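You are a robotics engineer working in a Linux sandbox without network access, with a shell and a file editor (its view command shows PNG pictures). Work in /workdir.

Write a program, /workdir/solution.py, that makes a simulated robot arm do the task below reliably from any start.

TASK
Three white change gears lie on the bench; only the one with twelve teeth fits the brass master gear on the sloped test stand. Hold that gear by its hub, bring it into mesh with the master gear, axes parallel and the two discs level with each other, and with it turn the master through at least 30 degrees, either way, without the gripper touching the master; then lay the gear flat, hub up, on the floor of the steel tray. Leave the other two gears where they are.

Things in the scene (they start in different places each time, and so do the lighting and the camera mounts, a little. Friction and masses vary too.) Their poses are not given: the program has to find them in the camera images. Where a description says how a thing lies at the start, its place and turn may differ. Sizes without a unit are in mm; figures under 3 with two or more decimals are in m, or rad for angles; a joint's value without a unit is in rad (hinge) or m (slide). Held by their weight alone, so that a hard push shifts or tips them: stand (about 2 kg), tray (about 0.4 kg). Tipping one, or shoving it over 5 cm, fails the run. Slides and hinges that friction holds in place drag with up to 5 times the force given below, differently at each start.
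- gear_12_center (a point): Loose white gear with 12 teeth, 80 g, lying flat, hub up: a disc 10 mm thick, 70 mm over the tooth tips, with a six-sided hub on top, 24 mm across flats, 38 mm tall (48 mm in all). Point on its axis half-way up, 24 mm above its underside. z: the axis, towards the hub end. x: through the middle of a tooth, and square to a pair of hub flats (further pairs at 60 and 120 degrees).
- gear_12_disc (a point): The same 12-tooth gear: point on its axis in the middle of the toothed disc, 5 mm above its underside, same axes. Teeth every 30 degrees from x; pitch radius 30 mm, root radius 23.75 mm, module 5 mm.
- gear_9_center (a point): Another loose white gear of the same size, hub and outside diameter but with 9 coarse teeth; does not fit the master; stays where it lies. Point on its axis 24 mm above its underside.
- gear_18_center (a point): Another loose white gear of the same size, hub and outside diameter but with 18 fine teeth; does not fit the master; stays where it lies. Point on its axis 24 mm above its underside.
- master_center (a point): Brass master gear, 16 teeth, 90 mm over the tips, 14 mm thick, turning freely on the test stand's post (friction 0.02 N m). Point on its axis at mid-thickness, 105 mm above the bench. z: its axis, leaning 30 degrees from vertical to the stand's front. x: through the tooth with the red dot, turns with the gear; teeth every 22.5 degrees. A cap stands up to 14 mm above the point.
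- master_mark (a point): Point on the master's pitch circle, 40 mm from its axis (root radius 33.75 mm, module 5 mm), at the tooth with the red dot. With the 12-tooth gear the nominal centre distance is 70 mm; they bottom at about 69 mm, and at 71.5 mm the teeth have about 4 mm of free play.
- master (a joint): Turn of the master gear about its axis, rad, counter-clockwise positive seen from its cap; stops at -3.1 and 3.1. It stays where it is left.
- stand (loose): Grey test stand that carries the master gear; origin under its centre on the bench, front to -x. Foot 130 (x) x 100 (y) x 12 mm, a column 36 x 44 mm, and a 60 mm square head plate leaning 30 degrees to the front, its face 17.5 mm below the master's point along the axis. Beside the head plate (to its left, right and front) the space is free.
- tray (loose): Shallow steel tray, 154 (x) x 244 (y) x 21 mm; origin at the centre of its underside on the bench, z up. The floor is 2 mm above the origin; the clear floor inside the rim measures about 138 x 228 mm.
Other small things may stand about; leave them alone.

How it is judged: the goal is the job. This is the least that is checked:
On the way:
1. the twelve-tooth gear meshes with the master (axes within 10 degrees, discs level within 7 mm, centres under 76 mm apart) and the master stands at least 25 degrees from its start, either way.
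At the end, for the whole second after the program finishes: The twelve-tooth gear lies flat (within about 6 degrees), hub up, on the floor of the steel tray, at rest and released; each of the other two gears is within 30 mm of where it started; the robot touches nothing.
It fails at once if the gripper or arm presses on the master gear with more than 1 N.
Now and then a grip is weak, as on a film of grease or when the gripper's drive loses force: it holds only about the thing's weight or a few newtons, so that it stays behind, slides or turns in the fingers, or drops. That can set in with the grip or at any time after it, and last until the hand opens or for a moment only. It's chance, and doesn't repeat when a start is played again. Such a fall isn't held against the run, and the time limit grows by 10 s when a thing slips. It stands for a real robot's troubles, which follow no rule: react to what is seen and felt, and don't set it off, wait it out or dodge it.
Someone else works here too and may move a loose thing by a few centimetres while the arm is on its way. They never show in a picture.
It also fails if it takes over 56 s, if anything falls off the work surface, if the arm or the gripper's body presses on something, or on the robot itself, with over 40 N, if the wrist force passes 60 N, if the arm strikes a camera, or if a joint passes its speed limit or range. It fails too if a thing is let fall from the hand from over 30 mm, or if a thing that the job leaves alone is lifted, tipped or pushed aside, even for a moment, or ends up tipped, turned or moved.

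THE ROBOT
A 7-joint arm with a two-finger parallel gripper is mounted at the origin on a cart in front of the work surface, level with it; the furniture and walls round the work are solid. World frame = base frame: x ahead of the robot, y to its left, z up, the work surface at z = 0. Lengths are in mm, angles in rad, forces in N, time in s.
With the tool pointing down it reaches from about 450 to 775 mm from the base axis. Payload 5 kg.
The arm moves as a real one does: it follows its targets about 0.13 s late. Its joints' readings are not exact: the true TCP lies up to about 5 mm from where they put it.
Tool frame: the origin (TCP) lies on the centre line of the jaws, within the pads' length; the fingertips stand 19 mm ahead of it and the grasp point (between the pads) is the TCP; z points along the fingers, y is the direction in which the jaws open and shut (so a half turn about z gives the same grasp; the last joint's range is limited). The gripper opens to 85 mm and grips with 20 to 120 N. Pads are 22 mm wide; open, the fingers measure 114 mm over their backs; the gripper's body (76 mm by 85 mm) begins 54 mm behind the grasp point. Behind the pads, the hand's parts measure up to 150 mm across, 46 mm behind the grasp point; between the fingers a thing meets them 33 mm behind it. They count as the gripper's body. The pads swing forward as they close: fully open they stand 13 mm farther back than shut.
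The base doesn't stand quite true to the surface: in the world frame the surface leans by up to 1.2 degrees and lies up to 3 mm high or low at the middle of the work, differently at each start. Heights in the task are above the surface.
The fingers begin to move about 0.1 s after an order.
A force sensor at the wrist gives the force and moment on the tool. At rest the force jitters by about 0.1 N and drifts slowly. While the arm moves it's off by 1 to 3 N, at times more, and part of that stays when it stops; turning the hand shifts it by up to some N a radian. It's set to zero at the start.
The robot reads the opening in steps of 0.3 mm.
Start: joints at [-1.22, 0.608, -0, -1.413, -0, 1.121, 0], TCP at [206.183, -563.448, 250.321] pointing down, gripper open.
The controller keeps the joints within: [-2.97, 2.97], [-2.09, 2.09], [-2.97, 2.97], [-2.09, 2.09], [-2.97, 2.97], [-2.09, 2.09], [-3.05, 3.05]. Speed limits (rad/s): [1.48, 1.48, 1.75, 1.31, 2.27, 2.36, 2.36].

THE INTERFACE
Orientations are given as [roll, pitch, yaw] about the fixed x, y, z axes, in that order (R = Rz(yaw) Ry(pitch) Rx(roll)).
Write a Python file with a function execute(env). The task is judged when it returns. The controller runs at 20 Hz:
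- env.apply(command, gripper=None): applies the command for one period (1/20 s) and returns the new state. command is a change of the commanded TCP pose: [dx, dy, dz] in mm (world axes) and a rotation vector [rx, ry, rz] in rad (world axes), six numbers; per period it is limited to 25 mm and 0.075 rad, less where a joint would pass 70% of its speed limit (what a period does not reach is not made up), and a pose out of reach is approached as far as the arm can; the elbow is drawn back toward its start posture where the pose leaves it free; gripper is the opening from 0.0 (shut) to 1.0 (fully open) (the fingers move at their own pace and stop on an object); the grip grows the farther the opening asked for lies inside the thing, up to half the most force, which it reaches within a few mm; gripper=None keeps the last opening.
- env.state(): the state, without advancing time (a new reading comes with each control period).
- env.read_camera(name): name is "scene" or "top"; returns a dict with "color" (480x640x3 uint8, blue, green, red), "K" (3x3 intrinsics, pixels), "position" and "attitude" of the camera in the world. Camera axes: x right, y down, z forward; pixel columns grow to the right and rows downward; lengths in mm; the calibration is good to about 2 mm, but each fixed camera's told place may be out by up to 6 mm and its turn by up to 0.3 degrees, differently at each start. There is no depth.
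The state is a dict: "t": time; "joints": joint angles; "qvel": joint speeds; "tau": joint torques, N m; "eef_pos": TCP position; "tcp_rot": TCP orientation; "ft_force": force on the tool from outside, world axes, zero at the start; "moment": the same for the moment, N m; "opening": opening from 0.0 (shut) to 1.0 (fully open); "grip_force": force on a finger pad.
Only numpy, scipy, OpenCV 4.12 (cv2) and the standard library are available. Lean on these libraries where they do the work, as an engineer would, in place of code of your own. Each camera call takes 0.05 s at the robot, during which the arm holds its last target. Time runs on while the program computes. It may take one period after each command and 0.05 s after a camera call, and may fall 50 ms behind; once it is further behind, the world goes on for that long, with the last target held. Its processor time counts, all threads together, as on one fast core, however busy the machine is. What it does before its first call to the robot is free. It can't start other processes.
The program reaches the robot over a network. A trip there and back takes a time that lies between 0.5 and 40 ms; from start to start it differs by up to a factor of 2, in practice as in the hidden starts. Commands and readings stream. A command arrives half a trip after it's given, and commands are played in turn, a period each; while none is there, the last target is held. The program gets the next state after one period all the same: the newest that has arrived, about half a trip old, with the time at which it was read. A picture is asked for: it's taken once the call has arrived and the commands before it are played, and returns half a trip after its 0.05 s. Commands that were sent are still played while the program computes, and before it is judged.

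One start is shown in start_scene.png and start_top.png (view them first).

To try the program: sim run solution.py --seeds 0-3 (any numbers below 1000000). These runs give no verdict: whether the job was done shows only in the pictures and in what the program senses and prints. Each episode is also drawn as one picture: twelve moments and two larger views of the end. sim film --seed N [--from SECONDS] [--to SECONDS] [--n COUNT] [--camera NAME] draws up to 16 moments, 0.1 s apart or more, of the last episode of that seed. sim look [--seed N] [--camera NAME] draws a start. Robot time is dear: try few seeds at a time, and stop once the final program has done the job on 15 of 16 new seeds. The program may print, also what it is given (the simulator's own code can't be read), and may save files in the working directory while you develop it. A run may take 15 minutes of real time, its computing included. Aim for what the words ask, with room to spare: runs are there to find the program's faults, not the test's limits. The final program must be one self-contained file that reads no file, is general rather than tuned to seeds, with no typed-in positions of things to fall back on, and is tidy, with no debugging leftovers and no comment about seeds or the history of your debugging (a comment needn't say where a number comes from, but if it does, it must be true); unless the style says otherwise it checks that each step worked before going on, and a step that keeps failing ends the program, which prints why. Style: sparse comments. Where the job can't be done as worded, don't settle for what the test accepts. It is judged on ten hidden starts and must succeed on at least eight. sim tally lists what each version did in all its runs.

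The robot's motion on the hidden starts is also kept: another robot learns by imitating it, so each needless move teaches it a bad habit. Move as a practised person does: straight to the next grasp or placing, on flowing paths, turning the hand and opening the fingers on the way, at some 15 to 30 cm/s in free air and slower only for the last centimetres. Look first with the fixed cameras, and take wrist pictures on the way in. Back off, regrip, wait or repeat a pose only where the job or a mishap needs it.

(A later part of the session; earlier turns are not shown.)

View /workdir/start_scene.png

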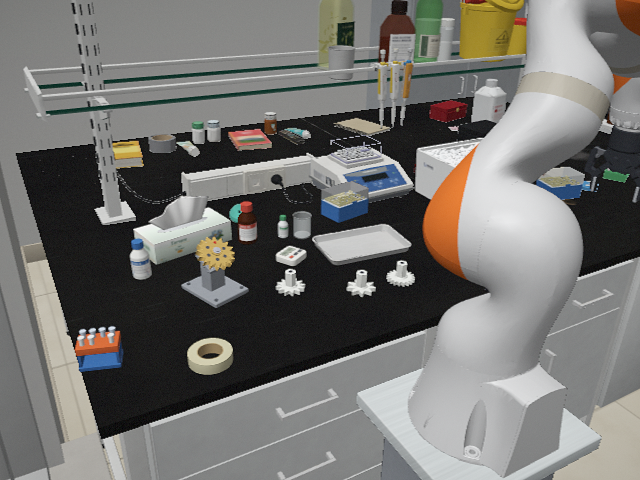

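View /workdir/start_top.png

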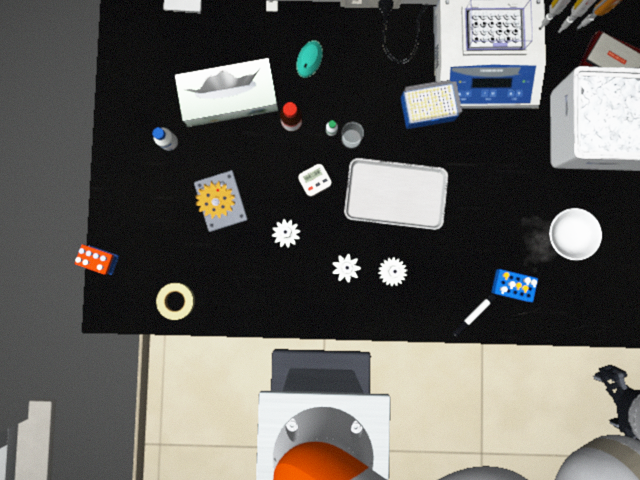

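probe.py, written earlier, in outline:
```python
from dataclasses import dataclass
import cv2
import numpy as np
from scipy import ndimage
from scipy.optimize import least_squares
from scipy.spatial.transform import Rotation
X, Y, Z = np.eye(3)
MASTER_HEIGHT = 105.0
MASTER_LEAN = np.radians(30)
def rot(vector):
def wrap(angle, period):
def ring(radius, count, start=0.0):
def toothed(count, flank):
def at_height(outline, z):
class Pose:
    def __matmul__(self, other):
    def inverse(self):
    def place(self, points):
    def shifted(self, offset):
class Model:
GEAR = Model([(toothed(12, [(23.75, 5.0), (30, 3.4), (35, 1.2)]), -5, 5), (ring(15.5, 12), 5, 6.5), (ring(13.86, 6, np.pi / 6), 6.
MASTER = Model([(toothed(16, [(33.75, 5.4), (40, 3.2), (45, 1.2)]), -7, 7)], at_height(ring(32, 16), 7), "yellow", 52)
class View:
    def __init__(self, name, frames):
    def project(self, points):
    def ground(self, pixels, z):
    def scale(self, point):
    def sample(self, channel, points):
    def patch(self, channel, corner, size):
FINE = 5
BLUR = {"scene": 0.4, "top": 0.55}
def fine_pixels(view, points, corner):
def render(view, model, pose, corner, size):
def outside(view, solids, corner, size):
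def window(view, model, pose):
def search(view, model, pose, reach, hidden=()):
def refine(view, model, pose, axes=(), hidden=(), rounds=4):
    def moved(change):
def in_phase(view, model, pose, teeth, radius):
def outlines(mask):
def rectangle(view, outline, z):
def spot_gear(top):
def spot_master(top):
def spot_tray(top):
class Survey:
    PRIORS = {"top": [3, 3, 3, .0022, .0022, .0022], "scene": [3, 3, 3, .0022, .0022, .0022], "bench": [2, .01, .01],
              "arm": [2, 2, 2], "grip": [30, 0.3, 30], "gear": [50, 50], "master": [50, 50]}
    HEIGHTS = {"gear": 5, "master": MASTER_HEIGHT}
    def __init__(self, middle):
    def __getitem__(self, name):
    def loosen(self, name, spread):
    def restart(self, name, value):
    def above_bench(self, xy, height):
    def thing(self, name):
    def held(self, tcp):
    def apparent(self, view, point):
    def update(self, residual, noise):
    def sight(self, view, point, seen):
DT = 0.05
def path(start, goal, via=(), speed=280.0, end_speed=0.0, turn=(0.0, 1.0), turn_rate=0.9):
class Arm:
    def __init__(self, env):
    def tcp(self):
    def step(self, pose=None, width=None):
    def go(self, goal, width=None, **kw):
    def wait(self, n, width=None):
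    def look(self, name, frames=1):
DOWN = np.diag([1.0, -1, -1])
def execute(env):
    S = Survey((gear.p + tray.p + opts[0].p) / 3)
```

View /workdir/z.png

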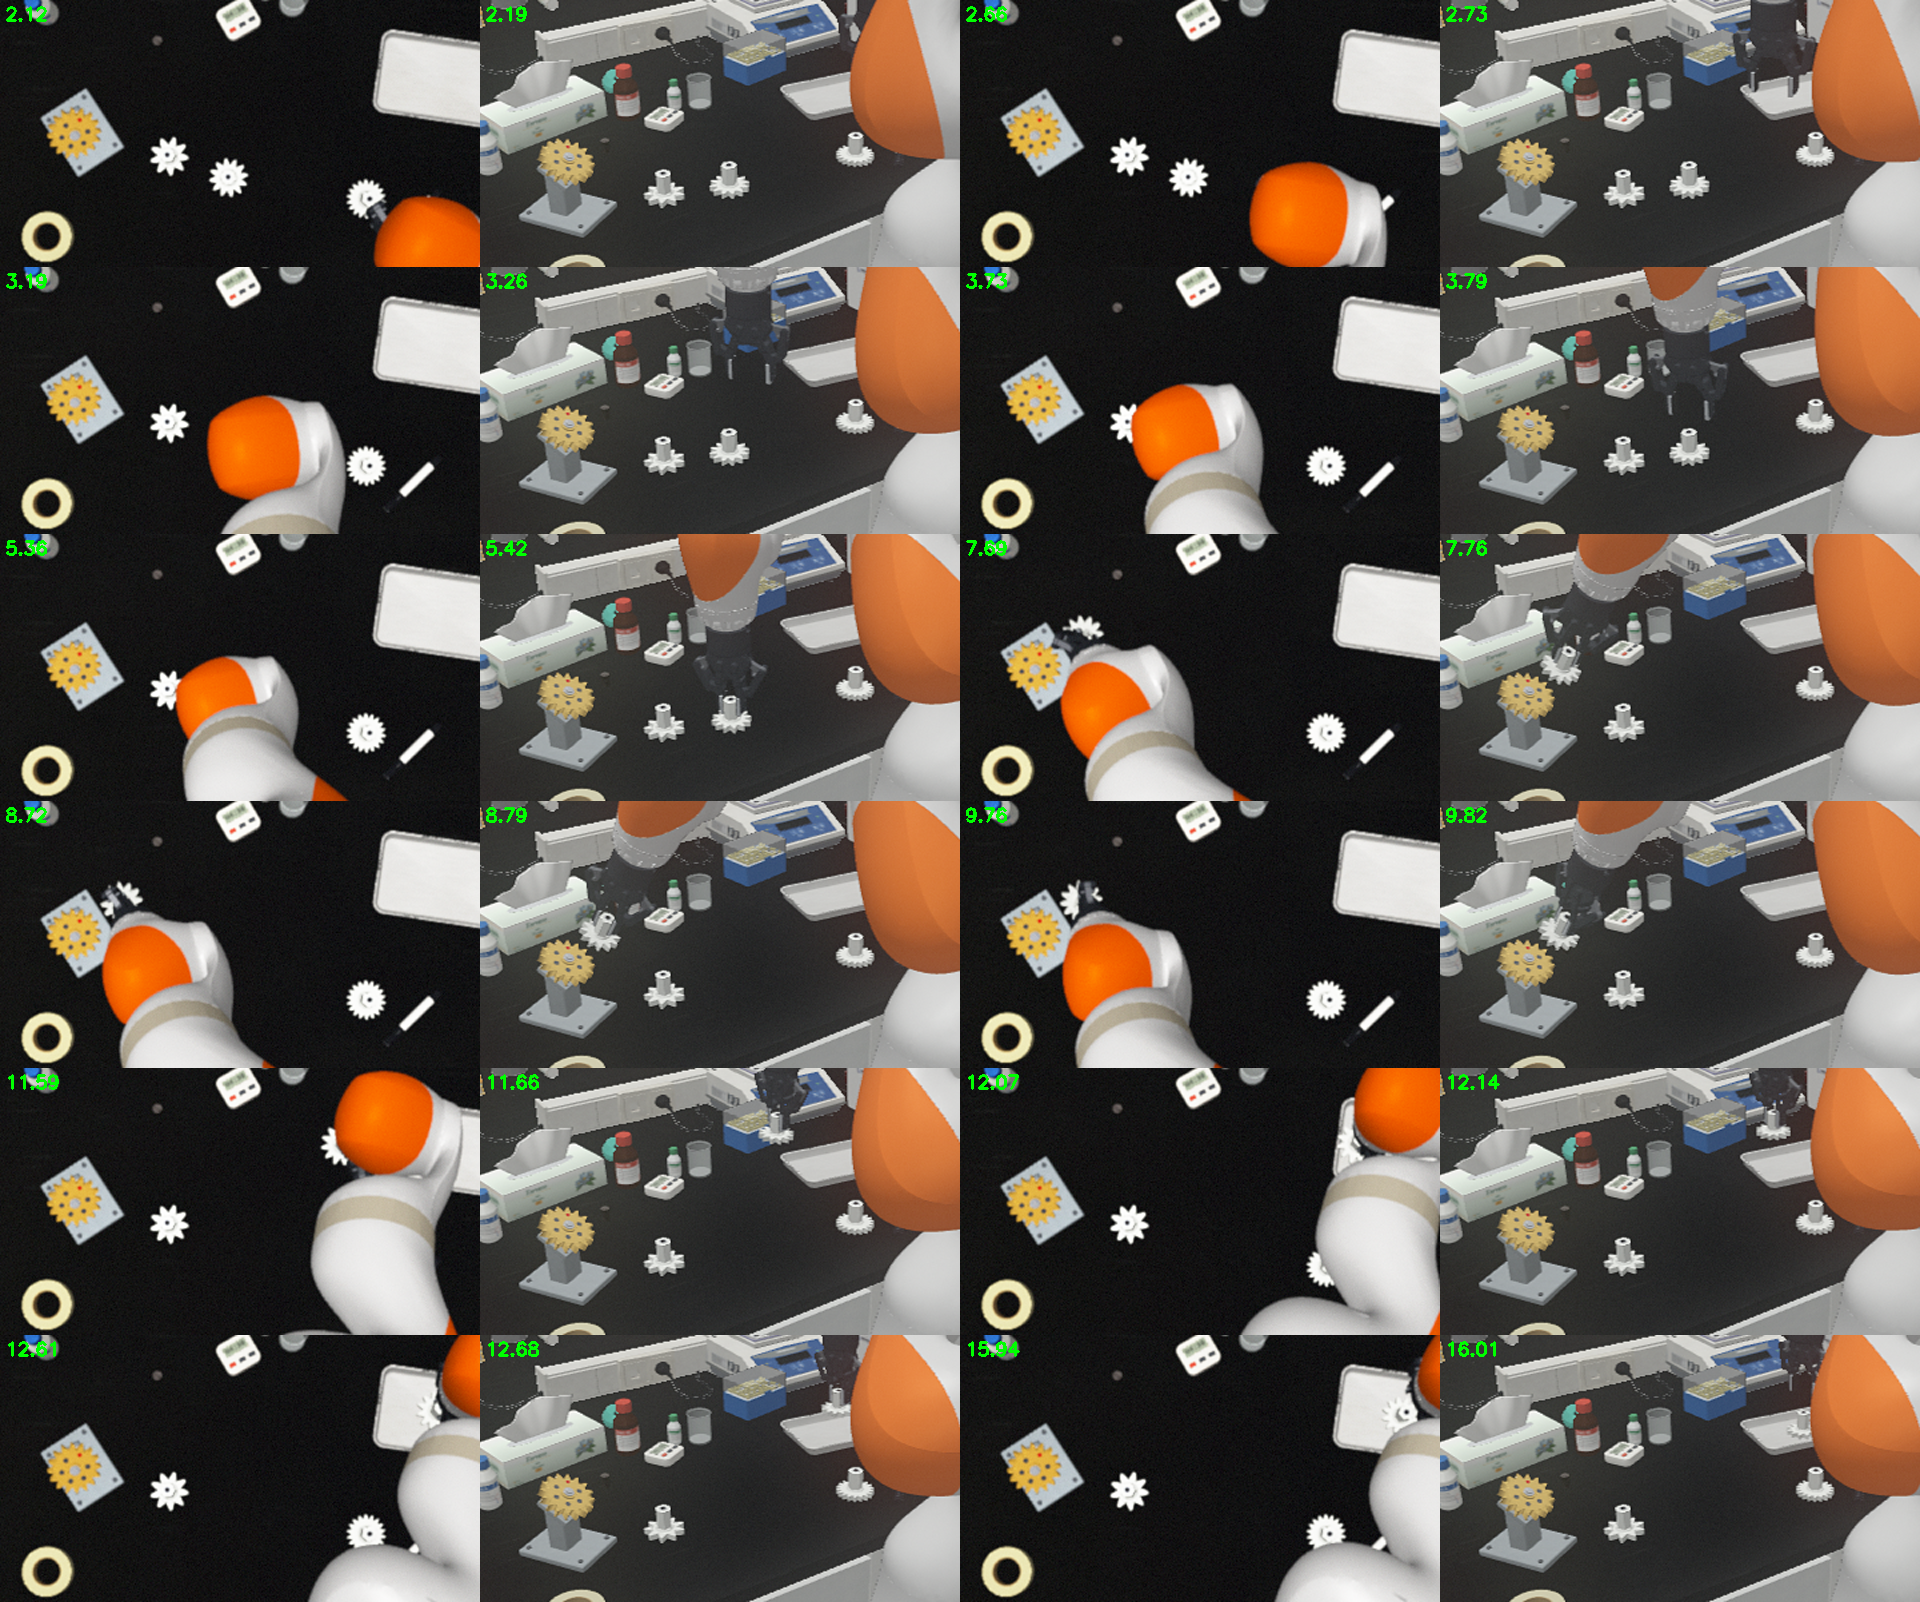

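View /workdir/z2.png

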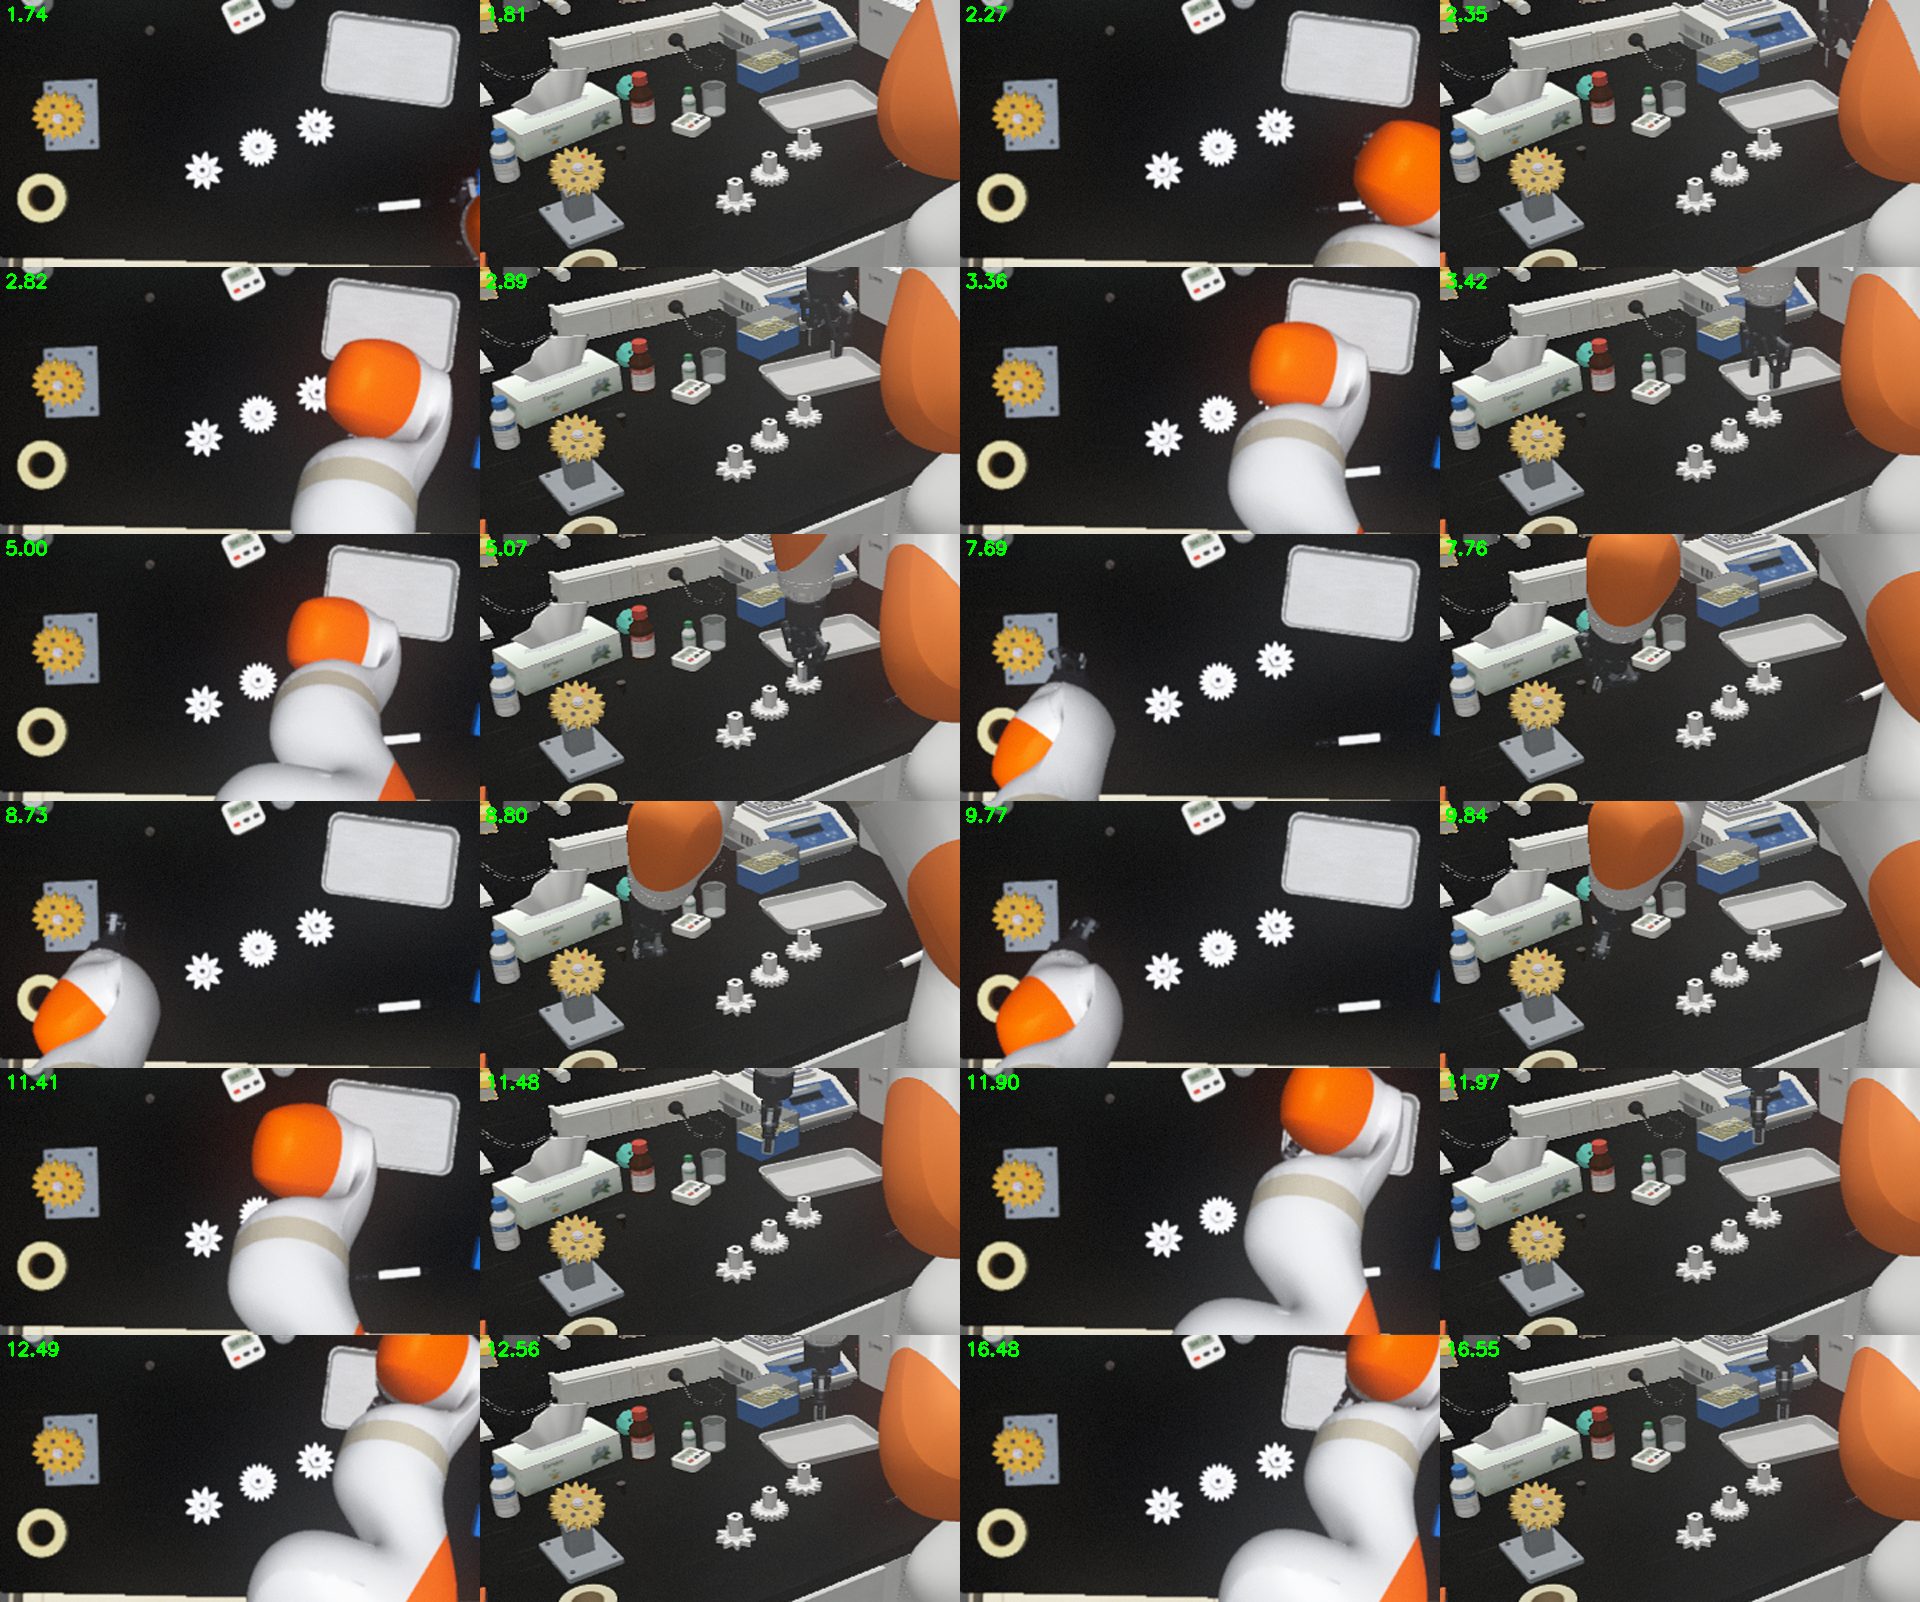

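```bash
cd /workdir; cp data/r417121.pkl data/p0.pkl; cp data/r420513.pkl data/p6.pkl; cat > t3.py <<'E'
import pickle,itertools,time
from probe import *
np.set_printoptions(precision=2,suppress=True,linewidth=170)
def slab(*secs): return np.array([(sx*x,y,z) for x,ys,z in secs for sx in(-1,1) for y in ys],float)
F=[slab((13,(10,23),21),(13,(10,29),-20)),slab((20,(10,38),-17),(22,(0,66),-46),(22,(0,66),-100))]
HAND=F+[f*[1,-1,1] for f in F]+[np.r_[at_height(ring(46,12),-54),at_height(ring(56,12),-150)],np.r_[at_height(ring(58,12),-150),at_height(ring(90,12),-280),at_height(ring(70,12),-350)]]
def tcp(s): return Pose(s['eef_pos'],Rotation.from_euler('xyz',s['tcp_rot']).as_matrix())
log,pics=pickle.load(open('data/p0.pkl','rb'))
grip=Pose(np.array([0,0,37.]),DOWN@rot(Z*np.pi/6)); r=[]
for n,f,s in pics:
    if 5.4<s['t']<10:
        v=View(n,[f]);T=tcp(s);g=T@grip;t0=time.time()
        sc,h=search(v,GEAR,g,15,[T.place(k) for k in HAND])
        hid=[T.place(k)+h.p-g.p for k in HAND]
        a,e=refine(v,GEAR,h,hidden=hid);r.append(DBG[-1]);t1=time.time()-t0
        b,e2=refine(v,GEAR,h,[T.R[:,1]],hidden=hid,rounds=6)
        print(n,s['t'],round(sc,2),(a.p-g.p)@v.pose.R,round(e,2),np.degrees(Rotation.from_matrix(g.R.T@a.R).as_rotvec())[2].round(1),(b.p-g.p)@v.pose.R,round(e2,2),np.degrees(Rotation.from_matrix(b.R@g.R.T).as_rotvec()@T.R),round(t1,3))
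r=[cv2.resize(np.clip(x,0,255).astype(np.uint8),(900,300),interpolation=cv2.INTER_NEAREST) for x in r];r.append(r[0]*0)
cv2.imwrite('z.png',np.vstack([np.hstack(r[i:i+2]) for i in range(0,8,2)]))
AX=[Z,Y,Z,-Y,Z,Y,Z];L=[360,0,420,0,400,0,280.3]
def jac(q):
    R=np.eye(3);p=np.zeros(3);A=[];O=[]
    for a,l,x in zip(AX,L,q):
        A.append(R@a);O.append(p);R=R@rot(a*x);p=p+R[:,2]*l
    return np.c_[np.cross(A,p-np.array(O)),A].T,p
log,pics=pickle.load(open('data/p6.pkl','rb'))
lim=np.array([1.48,1.48,1.75,1.31,2.27,2.36,2.36])
for i,(c,g,s) in enumerate(log):
    if (5.7<s['t']<7.3 or 10<s['t']<11.3) and i%2:
        J,p=jac(log[i-1][2]['joints']);print(s['t'],np.abs(p-log[i-1][2]['eef_pos']).max().round(2),np.linalg.pinv(J)@c/.05/lim,log[i+2][2]['qvel']/lim)
E
python3 t3.py
```

View /workdir/z.png

```text
scene 5.425 0.96 [7.85 3.58 0.  ] 0.1 -1.0 [ 7.88  3.66 -0.  ] 0.1 [-0.01 -0.8   0.81] 0.016
top 7.6917 0.98 [ 3.43  1.28 -0.  ] 0.11 1.0 [3.65 1.34 0.  ] 0.1 [-0.02  1.3  -1.58] 0.014
scene 7.7583 0.93 [11.79  4.37 -0.  ] 0.09 -0.7 [11.79  4.5   0.  ] 0.09 [-0.   -0.6   0.82] 0.014
top 8.725 0.97 [2.84 0.09 0.  ] 0.13 2.1 [2.94 0.46 0.  ] 0.14 [ 0.06 -3.15 -2.11] 0.014
scene 8.7917 0.92 [9.89 3.4  0.  ] 0.09 -0.6 [9.9  3.44 0.  ] 0.09 [-0.   -0.05  0.57] 0.014
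top 9.7583 0.98 [-0.18 -1.36  0.  ] 0.1 -0.6 [ 0.31 -0.15  0.  ] 0.14 [0.08 7.54 1.16] 0.014
scene 9.825 0.93 [8.67 1.91 0.  ] 0.1 -0.7 [ 8.68  1.88 -0.  ] 0.1 [0.   0.14 0.76] 0.015
5.7167 0.1 [ 0.27 -0.31  0.04 -0.41 -0.02 -0.18  0.1 ] [ 0.29 -0.29  0.02 -0.33 -0.03 -0.14  0.12]
5.8167 0.1 [ 0.29 -0.29  0.05 -0.48 -0.04 -0.28  0.09] [ 0.34 -0.26  0.02 -0.39 -0.06 -0.24  0.12]
5.9167 0.1 [ 0.31 -0.27  0.04 -0.51 -0.06 -0.36  0.09] [ 0.39 -0.23 -0.   -0.42 -0.09 -0.32  0.14]
6.0167 0.1 [ 0.36 -0.24  0.02 -0.51 -0.09 -0.4   0.11] [ 0.47 -0.19 -0.06 -0.43 -0.13 -0.37  0.18]
6.1167 0.1 [ 0.42 -0.2  -0.02 -0.48 -0.12 -0.42  0.15] [ 0.58 -0.13 -0.15 -0.39 -0.17 -0.39  0.23]
6.2167 0.1 [ 0.51 -0.15 -0.09 -0.41 -0.16 -0.4   0.2 ] [ 0.67 -0.07 -0.26 -0.31 -0.19 -0.35  0.26]
6.3167 0.1 [ 0.59 -0.08 -0.19 -0.3  -0.17 -0.33  0.24] [ 0.69 -0.01 -0.33 -0.21 -0.16 -0.28  0.25]
6.4167 0.09 [ 0.65 -0.01 -0.27 -0.19 -0.15 -0.26  0.25] [ 0.7   0.04 -0.36 -0.13 -0.12 -0.22  0.23]
6.5167 0.09 [ 0.65  0.04 -0.31 -0.09 -0.11 -0.18  0.23] [ 0.69  0.09 -0.37 -0.05 -0.06 -0.16  0.2 ]
6.6167 0.09 [ 0.58  0.08 -0.29 -0.01 -0.05 -0.11  0.19] [ 0.6   0.11 -0.31  0.01 -0.   -0.1   0.15]
6.7167 0.09 [ 0.46  0.1  -0.22  0.05 -0.01 -0.05  0.14] [ 0.46  0.12 -0.22  0.07  0.02 -0.04  0.11]
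6.8167 0.09 [ 0.33  0.1  -0.14  0.09  0.02 -0.    0.1 ] [ 0.32  0.11 -0.14  0.1   0.03 -0.    0.09]
6.9167 0.09 [ 0.21  0.1  -0.07  0.11  0.03  0.03  0.07] [ 0.21  0.1  -0.07  0.12  0.04  0.02  0.06]
7.0167 0.09 [ 0.13  0.08 -0.04  0.1   0.02  0.03  0.05] [ 0.13  0.09 -0.04  0.11  0.03  0.03  0.05]
7.1167 0.09 [ 0.08  0.07 -0.02  0.08  0.02  0.02  0.03] [ 0.08  0.07 -0.02  0.08  0.02  0.02  0.03]
7.2167 0.09 [ 0.04  0.04 -0.01  0.05  0.01  0.01  0.02] [ 0.04  0.04 -0.01  0.06  0.02  0.01  0.01]
10.0417 0.09 [-0.21 -0.11  0.08 -0.1  -0.04 -0.02 -0.08] [-0.22 -0.1   0.09 -0.09 -0.07 -0.02 -0.04]
10.1417 0.09 [-0.37 -0.15  0.15 -0.13 -0.06 -0.04 -0.12] [-0.39 -0.14  0.16 -0.1  -0.08 -0.03 -0.1 ]
10.2417 0.09 [-0.55 -0.17  0.23 -0.14 -0.08 -0.06 -0.17] [-0.58 -0.15  0.25 -0.1  -0.08 -0.03 -0.16]
10.3417 0.09 [-0.76 -0.18  0.34 -0.09 -0.1  -0.01 -0.22] [-0.67 -0.12  0.31 -0.03 -0.08  0.01 -0.19]
10.4417 0.09 [-0.87 -0.15  0.41  0.02 -0.1   0.09 -0.24] [-0.69 -0.08  0.33  0.06 -0.07  0.09 -0.19]
10.5417 0.09 [-0.93 -0.11  0.46  0.13 -0.09  0.18 -0.26] [-0.7  -0.04  0.33  0.14 -0.05  0.16 -0.21]
10.6417 0.09 [-0.94 -0.06  0.46  0.22 -0.07  0.26 -0.28] [-0.7   0.01  0.31  0.24 -0.02  0.25 -0.24]
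10.7417 0.09 [-0.89 -0.01  0.41  0.3  -0.03  0.33 -0.29] [-0.67  0.06  0.26  0.35 -0.    0.33 -0.26]
10.8417 0.09 [-0.77  0.05  0.32  0.38  0.    0.37 -0.3 ] [-0.56  0.12  0.17  0.45  0.    0.38 -0.24]
10.9417 0.09 [-0.63  0.11  0.21  0.45  0.02  0.4  -0.28] [-0.46  0.17  0.09  0.52 -0.01  0.41 -0.21]
11.0417 0.09 [-0.49  0.16  0.11  0.5   0.02  0.42 -0.24] [-0.37  0.22  0.03  0.58 -0.02  0.42 -0.18]
11.1417 0.1 [-0.39  0.2   0.04  0.54  0.    0.41 -0.21] [-0.31  0.25 -0.    0.61 -0.03  0.41 -0.16]
11.2417 0.1 [-0.33  0.24  0.    0.56 -0.01  0.38 -0.18] [-0.27  0.28 -0.02  0.63 -0.03  0.39 -0.14]
```

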